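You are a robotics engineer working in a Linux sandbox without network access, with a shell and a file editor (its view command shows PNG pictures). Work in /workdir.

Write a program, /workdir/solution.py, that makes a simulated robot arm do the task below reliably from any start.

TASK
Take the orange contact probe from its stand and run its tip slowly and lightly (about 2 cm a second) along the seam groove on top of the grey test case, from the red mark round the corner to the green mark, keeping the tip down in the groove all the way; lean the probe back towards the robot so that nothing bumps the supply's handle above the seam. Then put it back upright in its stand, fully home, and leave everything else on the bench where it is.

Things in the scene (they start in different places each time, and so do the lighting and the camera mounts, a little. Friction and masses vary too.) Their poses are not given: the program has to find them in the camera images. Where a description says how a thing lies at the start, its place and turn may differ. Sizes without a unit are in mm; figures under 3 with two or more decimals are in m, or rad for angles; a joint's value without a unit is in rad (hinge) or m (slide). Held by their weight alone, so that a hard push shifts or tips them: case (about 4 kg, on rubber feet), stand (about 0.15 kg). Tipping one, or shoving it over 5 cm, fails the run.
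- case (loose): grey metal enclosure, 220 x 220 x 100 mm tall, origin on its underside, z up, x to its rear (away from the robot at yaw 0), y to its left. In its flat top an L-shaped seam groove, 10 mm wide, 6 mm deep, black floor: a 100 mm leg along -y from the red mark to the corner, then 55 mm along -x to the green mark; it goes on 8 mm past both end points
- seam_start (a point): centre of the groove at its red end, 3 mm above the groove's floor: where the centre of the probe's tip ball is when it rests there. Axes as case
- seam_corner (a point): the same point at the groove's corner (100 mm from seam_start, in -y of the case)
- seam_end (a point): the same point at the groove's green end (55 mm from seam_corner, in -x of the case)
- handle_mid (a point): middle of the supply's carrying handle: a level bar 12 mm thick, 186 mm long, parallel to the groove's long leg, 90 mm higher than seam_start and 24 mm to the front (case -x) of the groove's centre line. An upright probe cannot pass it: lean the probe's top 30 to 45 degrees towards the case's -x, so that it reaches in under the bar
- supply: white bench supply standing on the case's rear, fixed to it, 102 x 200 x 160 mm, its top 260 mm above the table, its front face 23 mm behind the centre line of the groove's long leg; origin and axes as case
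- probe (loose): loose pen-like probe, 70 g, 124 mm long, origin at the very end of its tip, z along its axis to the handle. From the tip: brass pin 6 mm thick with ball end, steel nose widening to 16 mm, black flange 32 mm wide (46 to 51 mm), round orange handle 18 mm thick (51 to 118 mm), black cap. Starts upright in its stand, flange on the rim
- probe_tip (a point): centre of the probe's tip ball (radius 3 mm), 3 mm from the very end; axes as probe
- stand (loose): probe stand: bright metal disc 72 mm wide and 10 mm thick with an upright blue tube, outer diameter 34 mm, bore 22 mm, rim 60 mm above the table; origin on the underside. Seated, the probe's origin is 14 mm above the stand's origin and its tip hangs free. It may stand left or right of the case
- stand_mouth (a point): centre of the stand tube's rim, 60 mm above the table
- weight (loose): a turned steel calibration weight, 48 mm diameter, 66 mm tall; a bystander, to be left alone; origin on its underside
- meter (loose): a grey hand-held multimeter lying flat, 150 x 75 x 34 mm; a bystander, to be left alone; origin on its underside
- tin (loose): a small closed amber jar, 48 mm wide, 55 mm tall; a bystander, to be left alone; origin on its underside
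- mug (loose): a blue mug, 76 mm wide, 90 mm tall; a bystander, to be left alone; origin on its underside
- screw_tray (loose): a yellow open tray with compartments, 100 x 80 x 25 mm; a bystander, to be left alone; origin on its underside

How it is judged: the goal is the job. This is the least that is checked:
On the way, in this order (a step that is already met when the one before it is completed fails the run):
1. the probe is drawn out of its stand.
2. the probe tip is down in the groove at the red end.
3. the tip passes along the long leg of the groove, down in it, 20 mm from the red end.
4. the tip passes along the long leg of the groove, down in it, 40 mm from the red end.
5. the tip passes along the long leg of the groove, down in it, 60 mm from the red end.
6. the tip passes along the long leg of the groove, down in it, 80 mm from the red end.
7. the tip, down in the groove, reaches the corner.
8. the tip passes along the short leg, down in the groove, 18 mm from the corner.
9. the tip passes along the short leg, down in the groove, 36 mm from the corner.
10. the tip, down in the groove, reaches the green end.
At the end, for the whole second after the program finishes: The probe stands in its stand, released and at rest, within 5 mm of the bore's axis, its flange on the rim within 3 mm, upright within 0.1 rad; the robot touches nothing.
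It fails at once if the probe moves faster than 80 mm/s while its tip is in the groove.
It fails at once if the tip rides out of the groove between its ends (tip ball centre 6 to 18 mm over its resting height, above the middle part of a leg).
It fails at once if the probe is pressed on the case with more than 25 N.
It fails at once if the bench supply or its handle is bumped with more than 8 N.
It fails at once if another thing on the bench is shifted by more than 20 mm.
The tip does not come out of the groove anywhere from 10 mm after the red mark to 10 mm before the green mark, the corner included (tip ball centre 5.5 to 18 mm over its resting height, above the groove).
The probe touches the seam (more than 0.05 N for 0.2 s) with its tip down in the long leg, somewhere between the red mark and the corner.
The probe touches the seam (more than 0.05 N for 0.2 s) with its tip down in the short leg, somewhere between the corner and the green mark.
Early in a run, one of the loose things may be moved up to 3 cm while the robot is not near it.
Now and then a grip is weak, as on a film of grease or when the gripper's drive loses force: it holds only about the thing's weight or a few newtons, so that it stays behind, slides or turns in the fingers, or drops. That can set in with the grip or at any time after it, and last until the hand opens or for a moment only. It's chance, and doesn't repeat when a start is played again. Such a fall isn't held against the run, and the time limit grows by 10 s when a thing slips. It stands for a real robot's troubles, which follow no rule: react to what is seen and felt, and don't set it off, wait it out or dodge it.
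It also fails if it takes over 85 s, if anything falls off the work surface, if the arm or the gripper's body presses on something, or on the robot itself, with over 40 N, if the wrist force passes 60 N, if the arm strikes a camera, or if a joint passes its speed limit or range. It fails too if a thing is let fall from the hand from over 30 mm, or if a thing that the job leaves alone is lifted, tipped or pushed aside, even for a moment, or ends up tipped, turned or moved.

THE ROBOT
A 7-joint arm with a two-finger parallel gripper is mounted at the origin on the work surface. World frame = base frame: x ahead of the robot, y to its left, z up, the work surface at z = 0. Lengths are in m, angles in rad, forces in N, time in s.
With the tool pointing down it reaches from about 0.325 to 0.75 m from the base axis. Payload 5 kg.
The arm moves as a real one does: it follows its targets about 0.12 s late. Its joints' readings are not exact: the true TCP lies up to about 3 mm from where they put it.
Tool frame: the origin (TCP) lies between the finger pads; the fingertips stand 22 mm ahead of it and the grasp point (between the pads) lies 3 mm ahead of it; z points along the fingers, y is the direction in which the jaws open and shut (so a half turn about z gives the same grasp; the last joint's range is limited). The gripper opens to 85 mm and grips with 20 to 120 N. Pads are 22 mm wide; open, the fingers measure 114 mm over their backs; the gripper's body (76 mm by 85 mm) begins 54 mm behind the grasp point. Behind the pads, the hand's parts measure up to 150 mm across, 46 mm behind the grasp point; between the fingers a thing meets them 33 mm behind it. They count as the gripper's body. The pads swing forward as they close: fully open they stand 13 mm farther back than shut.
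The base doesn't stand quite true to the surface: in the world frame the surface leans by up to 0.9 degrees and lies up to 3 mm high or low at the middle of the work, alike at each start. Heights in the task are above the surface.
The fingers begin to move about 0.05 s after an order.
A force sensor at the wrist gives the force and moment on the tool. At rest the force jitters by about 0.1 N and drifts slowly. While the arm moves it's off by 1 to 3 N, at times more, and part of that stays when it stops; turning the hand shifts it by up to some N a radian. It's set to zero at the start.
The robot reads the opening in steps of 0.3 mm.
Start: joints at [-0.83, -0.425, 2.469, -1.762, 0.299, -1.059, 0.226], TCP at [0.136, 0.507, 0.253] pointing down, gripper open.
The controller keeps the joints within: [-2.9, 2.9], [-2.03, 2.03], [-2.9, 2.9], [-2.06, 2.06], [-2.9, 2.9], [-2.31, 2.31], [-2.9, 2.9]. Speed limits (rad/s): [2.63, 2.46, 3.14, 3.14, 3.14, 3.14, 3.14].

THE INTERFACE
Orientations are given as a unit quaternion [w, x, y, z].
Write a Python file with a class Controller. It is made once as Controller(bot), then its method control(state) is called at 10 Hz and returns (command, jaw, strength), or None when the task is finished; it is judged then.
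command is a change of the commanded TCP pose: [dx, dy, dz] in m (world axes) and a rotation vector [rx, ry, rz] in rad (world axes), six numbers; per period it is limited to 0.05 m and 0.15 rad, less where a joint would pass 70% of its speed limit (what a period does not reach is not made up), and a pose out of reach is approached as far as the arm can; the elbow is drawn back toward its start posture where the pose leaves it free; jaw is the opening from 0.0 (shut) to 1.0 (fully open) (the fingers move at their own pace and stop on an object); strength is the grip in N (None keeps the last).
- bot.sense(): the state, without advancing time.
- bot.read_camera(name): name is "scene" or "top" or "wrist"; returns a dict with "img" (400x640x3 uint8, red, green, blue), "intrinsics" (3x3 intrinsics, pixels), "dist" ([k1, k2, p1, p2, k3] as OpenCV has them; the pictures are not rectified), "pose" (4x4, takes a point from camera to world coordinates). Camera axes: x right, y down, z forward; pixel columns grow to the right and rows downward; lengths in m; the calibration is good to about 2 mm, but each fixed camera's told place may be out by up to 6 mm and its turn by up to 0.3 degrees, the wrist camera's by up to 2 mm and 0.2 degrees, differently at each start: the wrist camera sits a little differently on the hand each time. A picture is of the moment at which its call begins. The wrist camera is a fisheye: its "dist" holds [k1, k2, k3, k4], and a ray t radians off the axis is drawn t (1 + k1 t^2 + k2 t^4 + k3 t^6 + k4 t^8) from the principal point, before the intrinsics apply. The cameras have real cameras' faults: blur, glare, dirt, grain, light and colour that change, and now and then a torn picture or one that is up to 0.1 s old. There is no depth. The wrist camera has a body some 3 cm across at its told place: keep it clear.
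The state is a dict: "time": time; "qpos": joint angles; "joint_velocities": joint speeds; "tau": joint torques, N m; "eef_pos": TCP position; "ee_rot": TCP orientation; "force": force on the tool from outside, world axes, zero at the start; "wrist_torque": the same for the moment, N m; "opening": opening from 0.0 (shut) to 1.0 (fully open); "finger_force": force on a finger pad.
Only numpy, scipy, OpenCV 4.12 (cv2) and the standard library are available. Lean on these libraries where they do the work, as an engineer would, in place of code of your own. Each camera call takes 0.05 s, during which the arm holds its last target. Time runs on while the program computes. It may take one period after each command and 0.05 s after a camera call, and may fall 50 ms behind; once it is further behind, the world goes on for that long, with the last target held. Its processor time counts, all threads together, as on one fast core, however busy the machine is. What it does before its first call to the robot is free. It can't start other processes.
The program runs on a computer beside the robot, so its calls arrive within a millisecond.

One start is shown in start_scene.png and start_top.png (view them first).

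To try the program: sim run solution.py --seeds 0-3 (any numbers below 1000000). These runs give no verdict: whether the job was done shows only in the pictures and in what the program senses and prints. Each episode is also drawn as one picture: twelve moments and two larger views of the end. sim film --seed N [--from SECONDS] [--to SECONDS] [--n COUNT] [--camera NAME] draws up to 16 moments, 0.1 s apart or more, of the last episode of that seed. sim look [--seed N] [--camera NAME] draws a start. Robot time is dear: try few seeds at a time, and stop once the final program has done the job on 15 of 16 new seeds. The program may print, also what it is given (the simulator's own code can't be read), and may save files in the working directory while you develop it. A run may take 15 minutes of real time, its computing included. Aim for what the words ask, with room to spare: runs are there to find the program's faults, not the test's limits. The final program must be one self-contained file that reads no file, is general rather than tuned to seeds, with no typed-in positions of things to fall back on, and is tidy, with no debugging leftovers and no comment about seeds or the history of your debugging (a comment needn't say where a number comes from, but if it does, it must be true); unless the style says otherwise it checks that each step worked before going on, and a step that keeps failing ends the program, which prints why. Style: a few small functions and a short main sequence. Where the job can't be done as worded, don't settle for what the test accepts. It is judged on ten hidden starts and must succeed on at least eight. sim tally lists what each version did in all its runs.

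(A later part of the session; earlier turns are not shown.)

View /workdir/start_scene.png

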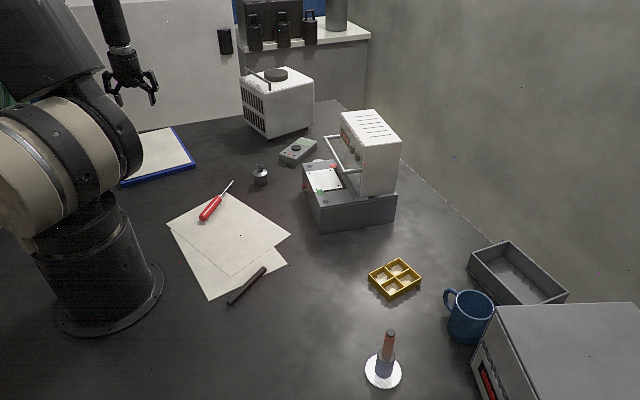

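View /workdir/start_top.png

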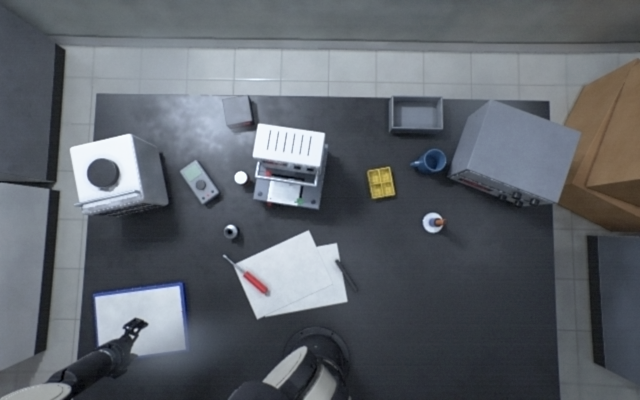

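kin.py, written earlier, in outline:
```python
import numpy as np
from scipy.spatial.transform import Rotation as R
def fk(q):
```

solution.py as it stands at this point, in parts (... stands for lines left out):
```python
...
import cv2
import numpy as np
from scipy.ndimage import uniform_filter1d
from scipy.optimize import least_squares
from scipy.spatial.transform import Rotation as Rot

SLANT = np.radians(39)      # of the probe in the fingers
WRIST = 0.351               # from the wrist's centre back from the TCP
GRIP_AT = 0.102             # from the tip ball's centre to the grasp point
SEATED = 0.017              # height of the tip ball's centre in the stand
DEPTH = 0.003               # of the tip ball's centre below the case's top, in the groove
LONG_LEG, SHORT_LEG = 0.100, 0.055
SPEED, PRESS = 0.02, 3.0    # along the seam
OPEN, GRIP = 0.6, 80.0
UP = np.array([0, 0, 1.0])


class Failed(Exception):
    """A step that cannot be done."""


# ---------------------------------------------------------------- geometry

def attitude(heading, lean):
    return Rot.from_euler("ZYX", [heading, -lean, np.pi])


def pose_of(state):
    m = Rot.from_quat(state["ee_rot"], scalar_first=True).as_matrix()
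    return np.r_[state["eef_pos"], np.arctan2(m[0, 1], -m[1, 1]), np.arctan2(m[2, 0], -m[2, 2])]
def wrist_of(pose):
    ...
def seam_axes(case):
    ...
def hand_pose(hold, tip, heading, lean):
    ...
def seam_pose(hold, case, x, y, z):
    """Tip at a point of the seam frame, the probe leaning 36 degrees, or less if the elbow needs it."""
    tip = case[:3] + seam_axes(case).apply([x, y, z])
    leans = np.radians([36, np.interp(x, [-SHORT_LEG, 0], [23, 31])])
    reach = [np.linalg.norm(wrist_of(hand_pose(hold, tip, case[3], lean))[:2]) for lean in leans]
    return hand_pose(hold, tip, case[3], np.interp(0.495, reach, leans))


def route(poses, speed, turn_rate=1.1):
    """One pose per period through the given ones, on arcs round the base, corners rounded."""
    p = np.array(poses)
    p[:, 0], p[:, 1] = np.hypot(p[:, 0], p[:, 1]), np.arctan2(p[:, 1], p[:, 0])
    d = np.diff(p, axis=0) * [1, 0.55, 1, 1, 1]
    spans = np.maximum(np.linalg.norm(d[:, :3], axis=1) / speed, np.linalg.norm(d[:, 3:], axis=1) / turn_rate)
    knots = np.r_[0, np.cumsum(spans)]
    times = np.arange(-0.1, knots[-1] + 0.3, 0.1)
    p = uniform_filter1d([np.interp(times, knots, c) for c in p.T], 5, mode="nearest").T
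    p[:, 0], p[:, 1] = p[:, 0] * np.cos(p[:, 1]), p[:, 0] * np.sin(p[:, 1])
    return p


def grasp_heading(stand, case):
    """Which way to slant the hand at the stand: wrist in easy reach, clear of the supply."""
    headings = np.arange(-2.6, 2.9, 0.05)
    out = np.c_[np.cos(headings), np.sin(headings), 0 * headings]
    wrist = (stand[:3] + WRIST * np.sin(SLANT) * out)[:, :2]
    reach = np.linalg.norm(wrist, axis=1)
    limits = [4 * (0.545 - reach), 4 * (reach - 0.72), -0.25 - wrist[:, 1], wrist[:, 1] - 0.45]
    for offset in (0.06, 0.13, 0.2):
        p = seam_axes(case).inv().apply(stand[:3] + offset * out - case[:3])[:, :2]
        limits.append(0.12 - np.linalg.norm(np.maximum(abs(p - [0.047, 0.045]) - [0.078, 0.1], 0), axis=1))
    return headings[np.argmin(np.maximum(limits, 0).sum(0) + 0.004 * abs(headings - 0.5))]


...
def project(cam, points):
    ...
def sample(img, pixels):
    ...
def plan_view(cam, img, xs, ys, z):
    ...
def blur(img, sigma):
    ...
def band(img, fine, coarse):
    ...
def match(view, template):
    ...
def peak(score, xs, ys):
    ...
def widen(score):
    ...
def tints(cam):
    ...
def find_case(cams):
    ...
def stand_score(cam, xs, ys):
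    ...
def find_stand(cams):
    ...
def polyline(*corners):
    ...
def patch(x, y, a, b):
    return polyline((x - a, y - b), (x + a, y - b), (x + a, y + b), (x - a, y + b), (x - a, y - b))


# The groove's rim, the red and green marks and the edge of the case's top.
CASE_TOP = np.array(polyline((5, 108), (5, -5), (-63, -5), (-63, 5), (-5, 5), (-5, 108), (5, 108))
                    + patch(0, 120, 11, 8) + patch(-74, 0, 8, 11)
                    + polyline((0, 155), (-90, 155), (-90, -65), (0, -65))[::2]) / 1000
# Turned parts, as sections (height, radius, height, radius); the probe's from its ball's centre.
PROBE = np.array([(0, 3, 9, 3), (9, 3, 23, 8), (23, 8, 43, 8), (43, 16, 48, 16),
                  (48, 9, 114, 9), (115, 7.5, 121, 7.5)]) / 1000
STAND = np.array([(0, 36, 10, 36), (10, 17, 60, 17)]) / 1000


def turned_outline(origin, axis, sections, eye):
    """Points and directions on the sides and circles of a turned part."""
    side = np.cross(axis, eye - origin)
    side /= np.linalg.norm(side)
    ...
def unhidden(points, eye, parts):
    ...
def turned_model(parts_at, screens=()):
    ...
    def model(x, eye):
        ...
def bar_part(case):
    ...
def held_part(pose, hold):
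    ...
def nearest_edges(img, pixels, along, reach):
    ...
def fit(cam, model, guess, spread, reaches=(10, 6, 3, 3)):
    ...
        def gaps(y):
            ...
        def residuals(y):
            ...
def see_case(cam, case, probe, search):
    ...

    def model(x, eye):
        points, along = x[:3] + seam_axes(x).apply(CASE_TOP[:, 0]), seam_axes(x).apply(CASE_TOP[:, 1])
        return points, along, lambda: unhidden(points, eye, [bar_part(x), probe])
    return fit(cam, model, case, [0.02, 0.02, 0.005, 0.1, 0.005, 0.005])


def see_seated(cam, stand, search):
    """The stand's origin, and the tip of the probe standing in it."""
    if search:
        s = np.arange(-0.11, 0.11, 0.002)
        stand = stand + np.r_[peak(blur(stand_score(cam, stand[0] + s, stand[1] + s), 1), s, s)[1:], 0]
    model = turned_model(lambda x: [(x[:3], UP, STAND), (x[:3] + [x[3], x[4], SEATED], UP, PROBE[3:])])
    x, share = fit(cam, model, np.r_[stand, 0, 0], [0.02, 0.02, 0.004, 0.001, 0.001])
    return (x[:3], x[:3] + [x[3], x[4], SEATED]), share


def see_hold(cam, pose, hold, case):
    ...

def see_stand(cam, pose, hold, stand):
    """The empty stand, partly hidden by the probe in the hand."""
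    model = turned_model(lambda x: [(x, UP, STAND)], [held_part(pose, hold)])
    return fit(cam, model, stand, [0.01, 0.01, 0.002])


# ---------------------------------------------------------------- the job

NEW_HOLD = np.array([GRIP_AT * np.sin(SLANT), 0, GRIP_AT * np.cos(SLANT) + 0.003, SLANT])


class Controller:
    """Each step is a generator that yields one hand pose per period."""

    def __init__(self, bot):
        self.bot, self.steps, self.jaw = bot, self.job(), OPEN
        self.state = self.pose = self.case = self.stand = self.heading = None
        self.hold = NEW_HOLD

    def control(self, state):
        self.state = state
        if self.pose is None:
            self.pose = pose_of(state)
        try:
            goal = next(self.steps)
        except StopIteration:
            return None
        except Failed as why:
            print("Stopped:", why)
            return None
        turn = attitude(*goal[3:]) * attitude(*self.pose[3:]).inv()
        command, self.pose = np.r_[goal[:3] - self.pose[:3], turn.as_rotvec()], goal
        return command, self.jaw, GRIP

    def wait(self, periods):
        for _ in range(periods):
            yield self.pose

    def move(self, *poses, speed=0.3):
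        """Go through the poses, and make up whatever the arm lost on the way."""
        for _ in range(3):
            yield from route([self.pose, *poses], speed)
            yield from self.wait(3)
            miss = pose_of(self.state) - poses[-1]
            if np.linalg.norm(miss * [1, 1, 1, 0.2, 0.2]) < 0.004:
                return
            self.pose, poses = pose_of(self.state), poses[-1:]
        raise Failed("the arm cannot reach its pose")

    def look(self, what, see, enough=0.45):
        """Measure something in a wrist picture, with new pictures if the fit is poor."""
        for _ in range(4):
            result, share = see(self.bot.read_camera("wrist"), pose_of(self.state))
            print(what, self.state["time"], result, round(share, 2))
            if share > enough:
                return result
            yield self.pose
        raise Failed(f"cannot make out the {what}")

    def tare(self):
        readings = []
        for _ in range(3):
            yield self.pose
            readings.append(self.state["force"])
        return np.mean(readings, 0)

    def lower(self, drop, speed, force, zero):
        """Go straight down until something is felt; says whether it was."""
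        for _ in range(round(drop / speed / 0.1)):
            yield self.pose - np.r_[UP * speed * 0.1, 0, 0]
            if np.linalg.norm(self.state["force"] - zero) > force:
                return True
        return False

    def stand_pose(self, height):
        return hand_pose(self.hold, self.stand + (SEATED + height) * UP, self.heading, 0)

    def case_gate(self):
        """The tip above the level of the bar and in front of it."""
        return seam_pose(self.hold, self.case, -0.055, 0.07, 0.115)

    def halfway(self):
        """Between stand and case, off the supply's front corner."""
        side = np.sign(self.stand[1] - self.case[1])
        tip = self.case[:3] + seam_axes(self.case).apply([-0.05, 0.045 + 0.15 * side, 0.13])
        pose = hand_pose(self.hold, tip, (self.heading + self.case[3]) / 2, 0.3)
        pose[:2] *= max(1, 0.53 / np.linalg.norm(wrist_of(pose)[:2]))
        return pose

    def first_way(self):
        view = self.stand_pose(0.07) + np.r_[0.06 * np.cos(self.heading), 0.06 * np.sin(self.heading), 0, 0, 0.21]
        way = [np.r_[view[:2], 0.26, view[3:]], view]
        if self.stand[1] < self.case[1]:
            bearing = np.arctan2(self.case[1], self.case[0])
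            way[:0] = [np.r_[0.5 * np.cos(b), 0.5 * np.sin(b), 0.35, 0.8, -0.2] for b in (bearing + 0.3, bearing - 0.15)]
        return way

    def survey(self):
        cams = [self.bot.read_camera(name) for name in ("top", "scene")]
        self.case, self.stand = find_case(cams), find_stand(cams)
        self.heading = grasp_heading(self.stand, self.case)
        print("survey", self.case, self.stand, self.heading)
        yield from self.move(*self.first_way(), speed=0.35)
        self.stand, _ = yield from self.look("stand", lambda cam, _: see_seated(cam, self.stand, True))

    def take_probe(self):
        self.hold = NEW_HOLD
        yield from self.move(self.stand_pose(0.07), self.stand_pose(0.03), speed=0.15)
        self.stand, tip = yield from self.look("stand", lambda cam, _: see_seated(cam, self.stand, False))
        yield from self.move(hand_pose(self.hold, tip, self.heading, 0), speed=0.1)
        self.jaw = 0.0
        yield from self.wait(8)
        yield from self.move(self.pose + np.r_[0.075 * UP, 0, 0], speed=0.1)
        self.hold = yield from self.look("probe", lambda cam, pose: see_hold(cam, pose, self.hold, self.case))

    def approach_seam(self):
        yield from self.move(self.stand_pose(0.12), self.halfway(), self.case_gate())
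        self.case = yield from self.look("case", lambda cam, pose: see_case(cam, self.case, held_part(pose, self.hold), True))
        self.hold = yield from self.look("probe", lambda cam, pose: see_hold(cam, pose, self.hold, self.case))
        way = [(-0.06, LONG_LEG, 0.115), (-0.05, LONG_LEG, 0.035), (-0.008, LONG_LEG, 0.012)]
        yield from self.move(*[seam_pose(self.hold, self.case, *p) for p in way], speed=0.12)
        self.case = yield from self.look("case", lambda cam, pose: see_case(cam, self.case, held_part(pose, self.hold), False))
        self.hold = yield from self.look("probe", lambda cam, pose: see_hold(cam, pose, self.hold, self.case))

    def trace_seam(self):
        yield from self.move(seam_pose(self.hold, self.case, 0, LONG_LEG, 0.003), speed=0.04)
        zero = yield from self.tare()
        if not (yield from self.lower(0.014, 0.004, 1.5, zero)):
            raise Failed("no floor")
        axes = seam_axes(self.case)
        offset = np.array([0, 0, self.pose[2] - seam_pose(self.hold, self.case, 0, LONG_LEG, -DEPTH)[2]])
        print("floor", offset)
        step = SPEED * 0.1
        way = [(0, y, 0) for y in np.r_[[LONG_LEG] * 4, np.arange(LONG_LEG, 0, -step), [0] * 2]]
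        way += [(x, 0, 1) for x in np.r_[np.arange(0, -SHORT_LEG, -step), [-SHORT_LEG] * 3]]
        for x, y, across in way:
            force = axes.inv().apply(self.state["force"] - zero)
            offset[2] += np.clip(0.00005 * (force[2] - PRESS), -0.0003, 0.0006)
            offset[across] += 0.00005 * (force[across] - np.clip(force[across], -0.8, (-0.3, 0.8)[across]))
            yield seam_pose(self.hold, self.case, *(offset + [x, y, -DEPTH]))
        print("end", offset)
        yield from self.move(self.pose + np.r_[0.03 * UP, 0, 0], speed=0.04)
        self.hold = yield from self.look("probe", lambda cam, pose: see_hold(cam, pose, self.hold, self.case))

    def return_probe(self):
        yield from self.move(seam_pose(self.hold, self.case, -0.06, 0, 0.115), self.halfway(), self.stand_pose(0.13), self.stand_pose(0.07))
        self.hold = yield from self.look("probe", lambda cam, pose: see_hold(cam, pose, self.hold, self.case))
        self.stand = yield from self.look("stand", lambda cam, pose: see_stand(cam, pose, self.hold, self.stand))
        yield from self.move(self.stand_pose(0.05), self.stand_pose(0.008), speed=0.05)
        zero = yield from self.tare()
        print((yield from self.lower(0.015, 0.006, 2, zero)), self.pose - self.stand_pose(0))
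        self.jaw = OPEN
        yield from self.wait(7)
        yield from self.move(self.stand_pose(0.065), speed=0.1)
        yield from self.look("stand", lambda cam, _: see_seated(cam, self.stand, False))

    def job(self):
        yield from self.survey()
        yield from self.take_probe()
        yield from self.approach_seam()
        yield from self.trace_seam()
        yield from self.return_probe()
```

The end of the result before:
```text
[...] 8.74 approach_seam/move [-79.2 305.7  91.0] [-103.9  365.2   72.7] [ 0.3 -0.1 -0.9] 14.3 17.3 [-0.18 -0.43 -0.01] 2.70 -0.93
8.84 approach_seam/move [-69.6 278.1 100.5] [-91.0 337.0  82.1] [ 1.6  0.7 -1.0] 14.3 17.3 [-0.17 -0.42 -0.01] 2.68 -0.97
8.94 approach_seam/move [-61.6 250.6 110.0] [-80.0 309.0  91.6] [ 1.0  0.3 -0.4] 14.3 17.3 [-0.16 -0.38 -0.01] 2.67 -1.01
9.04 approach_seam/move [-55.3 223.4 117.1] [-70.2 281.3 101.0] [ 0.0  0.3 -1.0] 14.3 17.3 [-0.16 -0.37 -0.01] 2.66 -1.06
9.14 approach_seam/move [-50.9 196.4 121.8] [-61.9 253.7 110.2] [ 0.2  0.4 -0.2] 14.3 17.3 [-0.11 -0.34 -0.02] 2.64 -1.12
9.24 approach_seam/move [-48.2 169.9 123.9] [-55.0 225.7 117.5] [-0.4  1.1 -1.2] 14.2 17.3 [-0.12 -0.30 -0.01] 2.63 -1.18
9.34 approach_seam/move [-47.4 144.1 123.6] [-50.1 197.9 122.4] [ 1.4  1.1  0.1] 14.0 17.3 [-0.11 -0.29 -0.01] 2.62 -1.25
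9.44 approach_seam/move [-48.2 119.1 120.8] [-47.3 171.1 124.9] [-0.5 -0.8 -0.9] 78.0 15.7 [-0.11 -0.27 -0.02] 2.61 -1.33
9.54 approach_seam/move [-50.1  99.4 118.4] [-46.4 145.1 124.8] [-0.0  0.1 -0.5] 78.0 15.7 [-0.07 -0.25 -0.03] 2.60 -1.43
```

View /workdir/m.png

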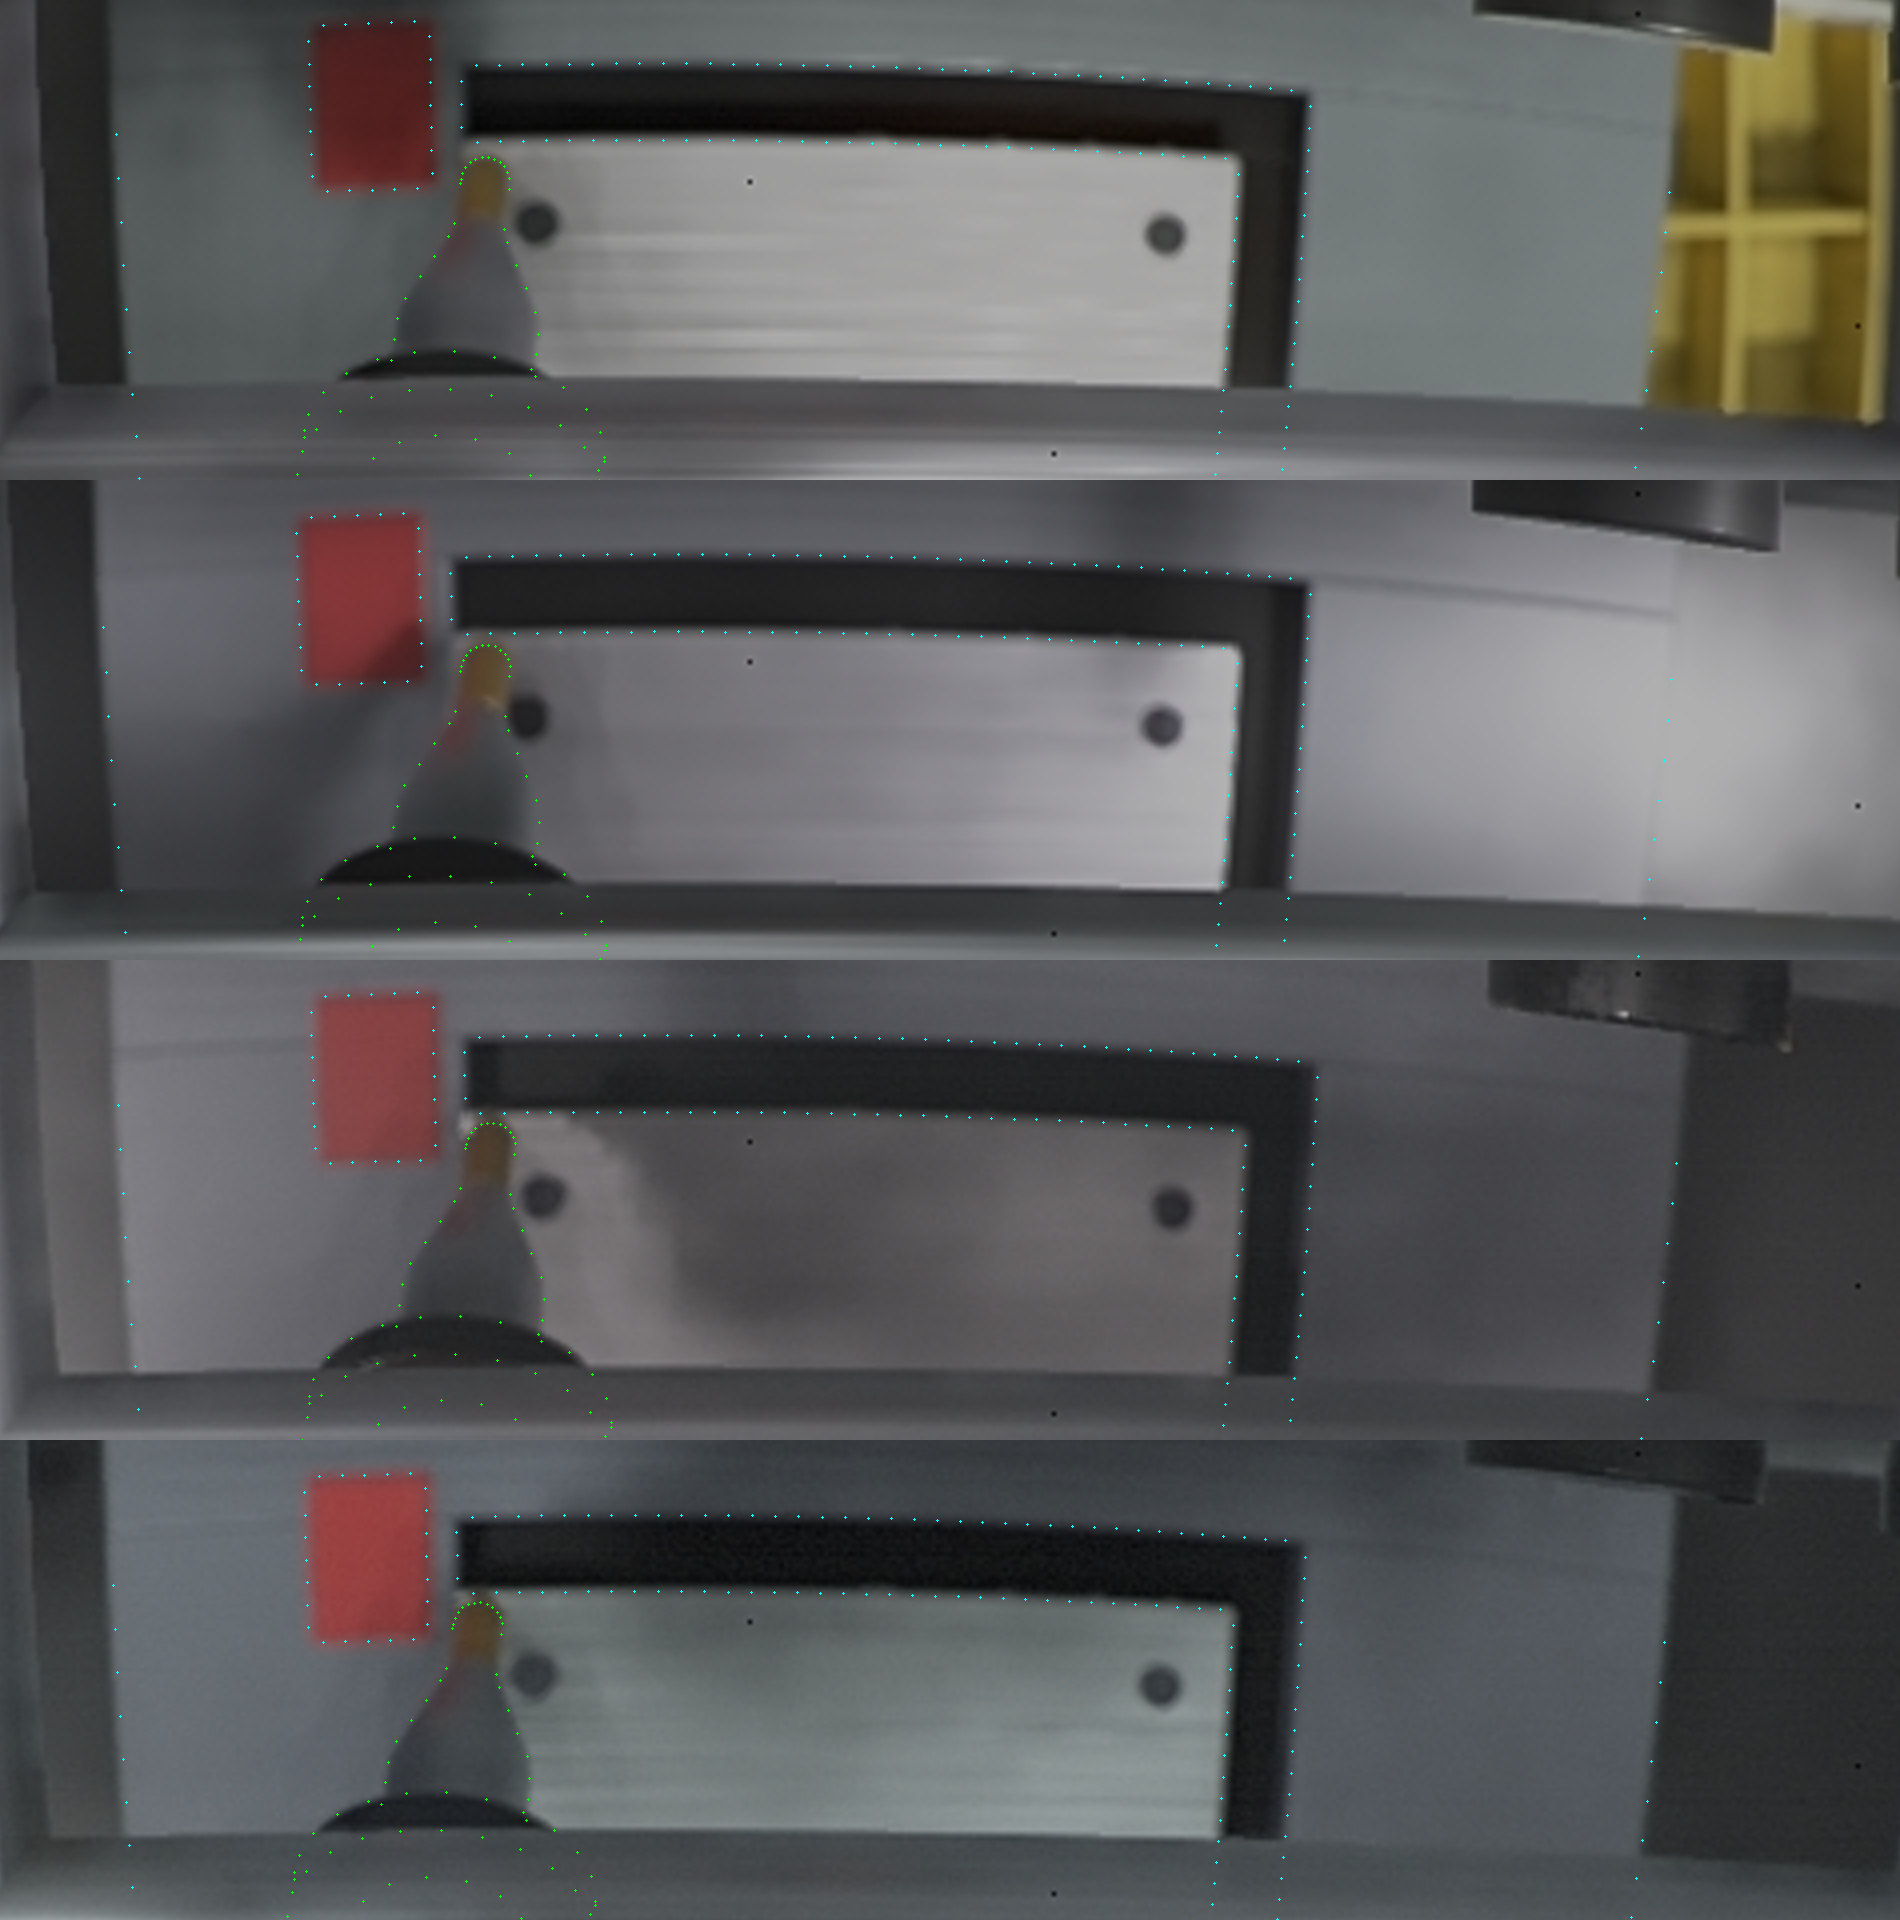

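```bash
cd /workdir; python3 - <<'E'
exec(open('ed.py').read())
rep('''    """A step that cannot be done."""
''','''    """A step that cannot be done."""


class Retry(Exception):
    """The probe slipped or a step missed: put the probe back and take it afresh."""
''')
rep("# from the wrist's centre back from the TCP","# from the TCP back to the wrist's centre")
rep("def grasp_heading(stand, case):","def grasp_heading(stand, case, slant):")
rep("WRIST * np.sin(SLANT) * out","WRIST * np.sin(slant) * out")
rep('''UP = np.array([0, 0, 1.0])
''','''UP = np.array([0, 0, 1.0])
NEW_HOLD = np.array([GRIP_AT * np.sin(SLANT), 0, GRIP_AT * np.cos(SLANT) + 0.003, SLANT])
''')
rep('''def route(''','''def raised(pose, height):
    return pose + [0, 0, height, 0, 0]


def gate_pose(case, y):
    """In front of the bar, with the tip above its level."""
    return seam_pose(NEW_HOLD, case, -0.055, y, 0.115)


def halfway_pose(case, stand, heading):
    """Between stand and case, off the supply's front corner and within easy reach."""
    tip = case[:3] + seam_axes(case).apply([-0.05, 0.045 + 0.15 * np.sign(stand[1] - case[1]), 0.13])
    pose = hand_pose(NEW_HOLD, tip, (heading + case[3]) / 2, 0.3)
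    wrist = wrist_of(pose)[:2]
    pose[:2] += wrist * (np.clip(1, 0.53 / np.hypot(*wrist), 0.64 / np.hypot(*wrist)) - 1)
    return pose


def route(''')
between("def see_seated","# ---------------------------------------------------------------- the job",'''def orange_along(cam, orange, tip, axis, heights):
    """The orange tint at some heights on a probe's axis; tips and axes may come in rows."""
    points = np.atleast_2d(tip)[:, None] + np.atleast_2d(axis)[:, None] * heights[:, None]
    return np.clip(sample(orange, project(cam, points)), 0, 0.12).mean(1) / 0.12


def handle_score(cam, orange, tip, axis):
    """High where the handle is orange and the nose is not."""
    return (orange_along(cam, orange, tip, axis, np.arange(0.046, 0.09, 0.002))
            - orange_along(cam, orange, tip, axis, np.arange(0.016, 0.036, 0.002)))


def see_seated(cam, stand, search):
    """The stand's origin, and the tip of the probe standing in it."""
    if search:
        s = np.arange(-0.11, 0.11, 0.002)
        stand = stand + np.r_[peak(blur(stand_score(cam, stand[0] + s, stand[1] + s), 1), s, s)[1:], 0]
    model = turned_model(lambda x: [(x[:3], UP, STAND), (x[:3] + [x[3], x[4], SEATED], UP, PROBE[3:])])
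    x, share = fit(cam, model, np.r_[stand, 0, 0], [0.02, 0.02, 0.004, 0.001, 0.001])
    tip = x[:3] + [x[3], x[4], SEATED]
    return (x[:3], tip), share * (handle_score(cam, tints(cam)[0], tip, UP)[0] > 0.3)


def see_stand(cam, stand, probe):
    """The empty stand, partly hidden by the probe in the hand; it may have been moved."""
    s, blue = np.arange(-0.05, 0.05, 0.002), np.clip(tints(cam)[1], 0, 0.2)
    tube = sum(plan_view(cam, blue, stand[0] + s, stand[1] + s, stand[2] + z) for z in (0.04, 0.05, 0.06))
    guesses = [stand, stand + np.r_[peak(blur(tube, 4), s, s)[1:], 0]]
    model = turned_model(lambda x: [(x, UP, STAND)], [probe])
    return max((fit(cam, model, g, [0.01, 0.01, 0.002]) for g in guesses), key=lambda r: r[1])


def see_hold(cam, pose, hold, screens):
    """How the probe sits in the fingers; if it has slid or turned, all slants are tried."""
    orange, spread = tints(cam)[0], [0.004, 0.002, 0.003, 0.03]
    model = turned_model(lambda x: [(*held_part(pose, x)[:2], PROBE_END)], screens)

    def attempt(guess):
        x, share = fit(cam, model, guess, spread, (6, 3, 3))
        return x, share * (handle_score(cam, orange, *held_part(pose, x)[:2])[0] > 0.2)
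    results = [attempt(hold)]
    if results[0][1] < 0.62:
        for slant in np.arange(-0.1, 1.25, 0.075):
            rows = [np.array([s * np.sin(slant), hold[1], s * np.cos(slant) + 0.003, slant])
                    for s in np.arange(0.075, 0.135, 0.002)]
            tips, axes, _ = zip(*[held_part(pose, row) for row in rows])
            x, share = attempt(rows[handle_score(cam, orange, tips, axes).argmax()])
            results.append((x, share - 0.05))
    return max(results, key=lambda r: r[1])


''')
rep('''STAND = np''','''PROBE_END = np.r_[PROBE[:4], [[0.048, 0.009, 0.078, 0.009]]]       # what the fingers leave in view
STAND = np''')
between("NEW_HOLD = np.array([GRIP_AT * np.sin(SLANT), 0, GRIP_AT * np.cos(SLANT) + 0.003, SLANT])\n\n\nclass Controller",None,'''class Controller:
    """Each step is a generator that yields one hand pose per period."""

    def __init__(self, bot):
        self.bot, self.steps, self.jaw, self.hold = bot, self.job(), OPEN, NEW_HOLD
        self.state = self.pose = self.case = self.stand = self.heading = None
        self.carrying = self.at_case = self.traced = False

    def control(self, state):
        self.state = state
        if self.pose is None:
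            self.pose = pose_of(state)
        try:
            if self.carrying and state["opening"] < 0.08:
                self.carrying = False
                goal = self.steps.throw(Retry("the probe left the fingers"))
            else:
                goal = next(self.steps)
        except StopIteration:
            return None
        except Failed as why:
            print("Stopped:", why)
            return None
        turn = attitude(*goal[3:]) * attitude(*self.pose[3:]).inv()
        command, self.pose = np.r_[goal[:3] - self.pose[:3], turn.as_rotvec()], goal
        return command, self.jaw, GRIP

    # ------------------------------------------------------------ moving and sensing

    def wait(self, periods):
        for _ in range(periods):
            yield self.pose

    def move(self, *poses, speed=0.25):
        """Go through the poses, and make up whatever the arm lost on the way."""
        for _ in range(3):
            yield from route([self.pose, *poses], speed)
            yield from self.wait(3)
            if np.linalg.norm((pose_of(self.state) - poses[-1]) * [1, 1, 1, 0.2, 0.2]) < 0.004:
                return
            self.pose, poses = pose_of(self.state), poses[-1:]
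        raise Failed("the arm cannot reach its pose")

    def tare(self):
        readings = []
        for _ in range(3):
            yield self.pose
            readings.append(self.state["force"])
        return np.mean(readings, 0)

    def lower(self, drop, speed, force, zero):
        """Go straight down until something is felt, and stop there; says whether it was."""
        for _ in range(round(drop / speed / 0.1)):
            yield raised(self.pose, -0.1 * speed)
            if self.state["force"][2] - zero[2] > force:
                yield raised(self.pose, 0.2 * speed)
                return True
        return False

    def grip(self):
        self.jaw = 0.0
        yield from self.wait(7)
        self.carrying = True

    def release(self):
        self.jaw, self.carrying = OPEN, False
        yield from self.wait(6)

    def look(self, see, what=None):
        """Measure something in a wrist picture, with new pictures if the fit is poor."""
        for _ in range(4):
            result, share = see(self.bot.read_camera("wrist"), pose_of(self.state))
            if share > 0.45:
                return result
            yield self.pose
        if what:
            raise Failed(f"cannot make out the {what}")

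    def look_at_hold(self):
        screens = [bar_part(self.case), (self.stand, UP, STAND)]
        hold = yield from self.look(lambda cam, pose: see_hold(cam, pose, self.hold, screens))
        if hold is None:
            raise Retry("cannot make out the probe in the fingers")
        self.hold = hold

    def check_hold(self):
        yield from self.look_at_hold()
        if np.linalg.norm(self.hold[:3] - NEW_HOLD[:3]) > 0.007 or abs(self.hold[3] - SLANT) > 0.06:
            raise Retry("the probe has shifted in the fingers")
        if self.state["finger_force"] < GRIP / 2:
            raise Retry("the grip is weak")

    def look_at_case(self, search):
        self.case = yield from self.look(
            lambda cam, pose: see_case(cam, self.case, held_part(pose, self.hold), search), "seam")

    def stand_pose(self, height, hold=NEW_HOLD):
        """The probe upright, some height above its seat."""
        return hand_pose(hold, self.stand + (SEATED + height) * UP, self.heading, 0)

    def view_stand(self):
        """Fly to a view of the stand; says whether the probe is in it."""
        view = self.stand_pose(0.07) + [0.06 * np.cos(self.heading), 0.06 * np.sin(self.heading), 0, 0, 0.21]
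        way = [np.r_[view[:2], 0.26, view[3:]], view] if np.hypot(*(view - self.pose)[:2]) > 0.1 else [view]
        if self.stand[1] < self.case[1] < self.pose[1] - 0.2:
            bearing = np.arctan2(self.case[1], self.case[0])
            way[:0] = [np.r_[0.5 * np.cos(b), 0.5 * np.sin(b), 0.35, 0.8, -0.2] for b in (bearing + 0.3, bearing - 0.15)]
        yield from self.move(*way, speed=0.3)
        seen = yield from self.look(lambda cam, _: see_seated(cam, self.stand, True))
        if seen:
            self.stand = seen[0]
        return bool(seen)

    # ------------------------------------------------------------ the steps

    def survey(self):
        for _ in range(3):
            cams = [self.bot.read_camera(name) for name in ("top", "scene")]
            self.case, self.stand = find_case(cams), find_stand(cams)
            self.heading = grasp_heading(self.stand, self.case, SLANT)
            if (yield from self.view_stand()):
                return
        raise Failed("cannot find the probe in its stand")

    def take_probe(self):
        """Grip the probe, and check the grip while the nose is still in the bore."""
        self.heading = grasp_heading(self.stand, self.case, SLANT)
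        yield from self.move(self.stand_pose(0.07), self.stand_pose(0.03), speed=0.15)
        for _ in range(3):
            self.stand, tip = yield from self.look(lambda cam, _: see_seated(cam, self.stand, False), "seated probe")
            self.hold, grasp = NEW_HOLD, hand_pose(NEW_HOLD, tip, self.heading, 0)
            yield from self.move(grasp, speed=0.1)
            yield from self.grip()
            try:
                yield from self.move(raised(grasp, 0.015), speed=0.05)
                yield from self.check_hold()
                return
            except Retry as why:
                print("Gripping again:", why)
            yield from self.release()
            yield from self.move(self.stand_pose(0.03), speed=0.1)
        raise Failed("no firm grip on the probe")

    def approach_seam(self):
        yield from self.move(raised(self.pose, 0.06), speed=0.1)
        yield from self.check_hold()
        yield from self.move(self.stand_pose(0.12), halfway_pose(self.case, self.stand, self.heading),
                             gate_pose(self.case, 0.07))
        self.at_case = True
        yield from self.check_hold()
        yield from self.look_at_case(search=True)
        way = [(-0.06, LONG_LEG, 0.115), (-0.05, LONG_LEG, 0.035), (-0.008, LONG_LEG, 0.012)]
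        yield from self.move(*[seam_pose(self.hold, self.case, *p) for p in way], speed=0.12)
        yield from self.check_hold()
        yield from self.look_at_case(search=False)

    def follow(self, hold, points, across, offset, zero):
        """Slide through points of the groove, pressing lightly and giving way to its walls.

        The offset from the camera's picture of the groove is updated in place. It sinks only
        so far, since beyond that it is the probe that is giving way in the fingers.
        """
        lowest = offset[2] - 0.003
        for x, y in points:
            force = seam_axes(self.case).inv().apply(self.state["force"] - zero)
            if np.linalg.norm(force) > 15:
                raise Retry("the probe is caught in the seam")
            offset[2] = max(offset[2] + 0.00005 * (force[2] - PRESS), lowest)
            offset[across] = np.clip(offset[across] + 0.00008 * (force[across] - np.clip(force[across], -0.8, 0.8)),
                                     -0.003, 0.003)
            yield seam_pose(hold, self.case, *(offset + [x, y, -DEPTH]))

    def trace_seam(self):
        hold, step = self.hold, 0.1 * SPEED
        yield from self.move(seam_pose(hold, self.case, 0, LONG_LEG, 0.003), speed=0.04)
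        zero = yield from self.tare()
        felt = yield from self.lower(0.014, 0.004, 1.5, zero)
        offset = UP * (self.pose[2] - seam_pose(hold, self.case, 0, LONG_LEG, -DEPTH)[2])
        if not felt or offset[2] > 0.002:
            raise Retry("the tip did not find the groove's floor")
        yield from self.follow(hold, [(0, LONG_LEG)] * 6, 0, offset, zero)
        yield from self.check_hold()
        long_leg = np.r_[np.arange(LONG_LEG, 0, -step), 0, 0]
        yield from self.follow(hold, [(0, y) for y in long_leg], 0, offset, zero)
        short_leg = np.r_[np.arange(0, -SHORT_LEG, -step), [-SHORT_LEG] * 4]
        yield from self.follow(hold, [(x, 0) for x in short_leg], 1, offset, zero)
        yield from self.look_at_hold()
        tip = seam_axes(self.case).inv().apply(held_part(pose_of(self.state), self.hold)[0] - self.case[:3])
        rest = np.arange(0, tip[0] + SHORT_LEG, step)
        yield from self.follow(hold, [(-SHORT_LEG - s, 0) for s in rest], 1, offset, zero)
        yield from self.wait(2)
        self.traced = True

    def leave_case(self):
        x, y, z = seam_axes(self.case).inv().apply(held_part(self.pose, NEW_HOLD)[0] - self.case[:3])
        if z < 0.01:
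            yield from self.move(raised(self.pose, 0.012), speed=0.04)
        if z < 0.1:
            yield from self.move(seam_pose(NEW_HOLD, self.case, -0.055, y, max(z, 0.04)), gate_pose(self.case, y), speed=0.15)
        yield from self.move(halfway_pose(self.case, self.stand, self.heading), self.stand_pose(0.13))
        self.at_case = False

    def seat_probe(self):
        """Line the probe up over the bore, however it is held, and lower it until the flange lands."""
        for _ in range(4):
            yield from self.look_at_hold()
            over = self.stand_pose(0.065, self.hold)
            if np.linalg.norm((over - self.pose) * [1, 1, 1, 0.1, 0.1]) < 0.005:
                break
            if abs(self.hold[3] - SLANT) > 0.15:
                self.heading = grasp_heading(self.stand, self.case, self.hold[3])
            yield from self.move(self.stand_pose(0.09, self.hold), self.stand_pose(0.065, self.hold), speed=0.15)
        self.stand = yield from self.look(
            lambda cam, pose: see_stand(cam, self.stand, held_part(pose, self.hold)), "stand")
        yield from self.move(self.stand_pose(0.055, self.hold), speed=0.05)
        zero = yield from self.tare()
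        if not (yield from self.lower(0.047, 0.025, 3, zero)):
            yield from self.lower(0.014, 0.005, 1.5, zero)
        if self.pose[2] - self.stand_pose(0, self.hold)[2] > 0.02:
            yield from self.move(self.stand_pose(0.075, self.hold), speed=0.05)
            raise Retry("the tip missed the bore")
        yield from self.release()
        yield from self.move(raised(self.pose, 0.07), speed=0.12)

    def put_back(self):
        for _ in range(4):
            try:
                if self.at_case:
                    yield from self.leave_case()
                if self.carrying:
                    yield from self.seat_probe()
                self.jaw = OPEN
                if (yield from self.view_stand()):
                    return
                raise Failed("the probe is lost")
            except Retry as why:
                print("Putting back again:", why)
        raise Failed("the probe will not go back into its stand")

    def job(self):
        yield from self.survey()
        for _ in range(3):
            try:
                yield from self.take_probe()
                yield from self.approach_seam()
                yield from self.trace_seam()
            except Retry as why:
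                print("Starting over:", why)
            yield from self.put_back()
            if self.traced:
                print("Done: the seam is traced and the probe is back in its stand.")
                return
        raise Failed("the seam could not be traced")
''')
save()
E
cat >> tail.py <<'E'
import os
def _wrap(n):
    f=globals()[n]
    def g(*a):
        r=f(*a);_L.append((n,r))
        if r[1]<.55: print('  low',n,r)
        return r
    globals()[n]=g
_L=[]
for _n in('see_case','see_hold','see_seated','see_stand'): _wrap(_n)
E
sed -i 's/pickle.dump((s.log,s.B.pics),open(.\/workdir\/d\/new.pk.,.wb.))/pickle.dump((s.log,s.B.pics),open("\/workdir\/d\/new.pk","wb"));_sum(s)/' tail.py
cat >> tail.py <<'E'
def _sum(s):
    for n in('see_case','see_hold','see_seated','see_stand'): print(n,' '.join('%.2f'%r[1] for m,r in _L if m==n),end=' | ')
    print('\nhold',' '.join('(%.1f %.1f %.0f)'%(r[0][0]*1e3,r[0][2]*1e3,np.degrees(r[0][3])) for m,r in _L if m=='see_hold'))
    w=[l[0]['time'] for l in s.log if 1<l[0]['finger_force']<50]
    if len(w)>2: print('WEAK',w[0],w[-1],len(w))
E
cat > ks.py <<'E'
from kin import *
import pickle,os,sys
import solution as S
np.set_printoptions(precision=2)
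rng=np.random.default_rng(0)
for s,(cs0,st) in enumerate(pickle.load(open('lay.pk','rb'))):
  for sh in([.03,0],[-.03,0],[0,.03*np.sign(st[1])]):
    cs=cs0.copy();c=S.Controller(None);c.case=cs;c.stand=st;c.heading=S.grasp_heading(st,cs,S.SLANT);c.pose=cur=np.array([.136,.507,.253,1.308,0])
    way=[]
    def mv(*p,speed=0): way.extend(p);yield
    c.move=mv;next(c.view_stand())
    sp=lambda *a:S.seam_pose(c.hold,c.case,*a)
    legs=[way,[c.stand_pose(.07),c.stand_pose(0)],[c.stand_pose(.12),S.halfway_pose(cs,st,c.heading),S.gate_pose(cs,.07)]]
    c.case=cs=cs+np.r_[sh,0,0,0,0]
    legs+=[[sp(-.06,.1,.115),sp(-.05,.1,.035),sp(-.008,.1,.012),sp(0,.1,-.003)],[sp(0,0,-.003)],[sp(-.02,0,-.003),sp(-.055,0,-.003)],[sp(-.055,0,.04),S.gate_pose(cs,0)],[S.halfway_pose(cs,st,c.heading),c.stand_pose(.13)]]
    q=Q0.copy();Q=[q];E=[];W=[];cl=[];X=[]
    for l in legs:
        W.append(9);cl.append(9);X.append(9)
        for p in list(S.route([cur]+l,.25))+[l[-1]]*8:
            Rm=S.attitude(*p[3:]).as_matrix();q=step(q,p[:3],Rm,.03);Q.append(q);f=fk(q);E.append(np.linalg.norm(f[0]-p[:3]));W[-1]=min(W[-1],2.06-abs(q[3]));X[-1]=min(X[-1],-q[3])
            P=p[:3]+np.array([c.hold[:3]*(len(W)>2),c.hold[:3]*.5*(len(W)>2),[0,0,.02],[0,.07,-.04],[0,-.07,-.04],[.04,0,-.05],[.0725,.023,-.121]])@Rm.T
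            P=S.seam_axes(cs).inv().apply(P-cs[:3])
            cl[-1]=min(cl[-1],np.linalg.norm(np.maximum(abs(P-[.074,.045,.08])-[.051,.1,.08],0),axis=1).min(),np.linalg.norm(np.maximum(abs(P[:,None]-[[-.024,.045,.087],[0,.138,.087],[0,-.048,.087]])-[[.006,.1,.006],[.03,.006,.006],[.03,.006,.006]],0),axis=2).min())
        cur=l[-1]
    Q=np.array(Q);m=(LIM-abs(Q).max(0))[[0,2,5]]
    if max(E)>.001 or min(W)<.06 or min(X)<.7 or min(cl)<.018 or m.min()<.05: print(s,st[:2],cs[:2],round(c.heading,2),m,round(abs(np.diff(Q,axis=0)).max()*10,1),round(max(E),3),round(min(W),2),np.round(X,1),(np.array(cl)*1000).astype(int))
E
python3 ks.py
```

```text
0 [ 0.46 -0.27] [ 0.64 -0.1 ] 1.2 [0.29 0.3  0.64] 1.1 0.0 0.1 [1.5 1.9 1.2 1.4 1.4 1.5 1.6 1.2] [93 70 22 17 21 28 25 33]
2 [ 0.55 -0.32] [0.63 0.02] 0.85 [0.14 0.31 0.53] 1.0 0.0 0.3 [1.  1.1 1.  1.4 1.4 1.6 1.6 1. ] [124 155  22  17  21  28  24  33]
3 [ 0.56 -0.42] [ 0.7  -0.03] 1.05 [0.05 0.31 0.62] 0.9 0.0 0.3 [1.1 1.1 1.  1.3 1.3 1.3 1.3 1. ] [168 202  59  23  21  28  25  35]
3 [ 0.56 -0.42] [ 0.64 -0.03] 1.05 [0.05 0.31 0.62] 1.0 0.0 0.3 [1.1 1.1 1.  1.5 1.5 1.6 1.6 1. ] [140 195  21  18  21  28  25  34]
3 [ 0.56 -0.42] [ 0.67 -0.06] 1.05 [0.05 0.31 0.63] 0.9 0.0 0.3 [1.1 1.1 1.  1.4 1.4 1.4 1.5 1. ] [141 167  32  23  21  28  25  35]
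4 [ 0.51 -0.38] [ 0.66 -0.12] 0.75 [0.04 0.33 0.58] 0.9 0.0 0.3 [1.  1.1 1.  1.4 1.4 1.4 1.5 1. ] [ 99 102  58  23  21  28  24  34]
4 [ 0.51 -0.38] [ 0.6  -0.12] 0.75 [0.04 0.33 0.59] 1.1 0.0 0.19 [1.  1.1 1.  1.6 1.6 1.7 1.7 1. ] [87 90 22 18 20 28 25 33]
4 [ 0.51 -0.38] [ 0.63 -0.15] 0.75 [0.04 0.33 0.59] 1.0 0.0 0.3 [1.  1.1 1.  1.5 1.5 1.5 1.6 1. ] [64 67 37 23 21 28 24 34]
7 [ 0.44 -0.38] [0.62 0.08] 0.7 [0.11 0.33 0.54] 1.0 0.0 0.29 [1.3 1.4 1.1 1.4 1.4 1.6 1.6 1.1] [153 314  21  17  20  28  24  33]
9 [0.49 0.39] [0.61 0.05] 2.8 [0.73 0.13 0.7 ] 1.2 0.0 0.04 [1.5 1.9 1.4 1.6 1.6 1.7 1.7 1.2] [234 185  54  23  20  28  24  29]
9 [0.49 0.39] [0.55 0.05] 2.8 [0.88 0.13 0.74] 1.2 0.0 0.04 [1.5 1.9 1.4 1.8 1.9 1.9 1.8 1.5] [196 154  21  18  20  28  24  29]
9 [0.49 0.39] [0.58 0.08] 2.8 [0.85 0.13 0.7 ] 1.2 0.0 0.04 [1.5 1.9 1.4 1.7 1.7 1.8 1.8 1.3] [192 143  34  23  20  28  24  29]
10 [ 0.52 -0.21] [ 0.62 -0.06] 1.45 [0.36 0.3  0.65] 1.1 0.0 0.09 [1.5 1.9 1.2 1.5 1.5 1.6 1.7 1.2] [38 26 22 17 20 28 24 31]
13 [ 0.43 -0.18] [0.63 0.05] 0.3 [0.3  0.31 0.53] 1.0 0.0 0.28 [1.3 1.4 1.2 1.4 1.5 1.6 1.6 1.2] [144 148  21  17  21  28  25  33]
19 [0.55 0.32] [ 0.61 -0.11] -0.85 [0.47 0.22 0.53] 0.9 0.0 0.23 [0.8 0.9 0.8 1.6 1.6 1.6 1.7 0.8] [142 145  22  17  20  28  24  33]
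```

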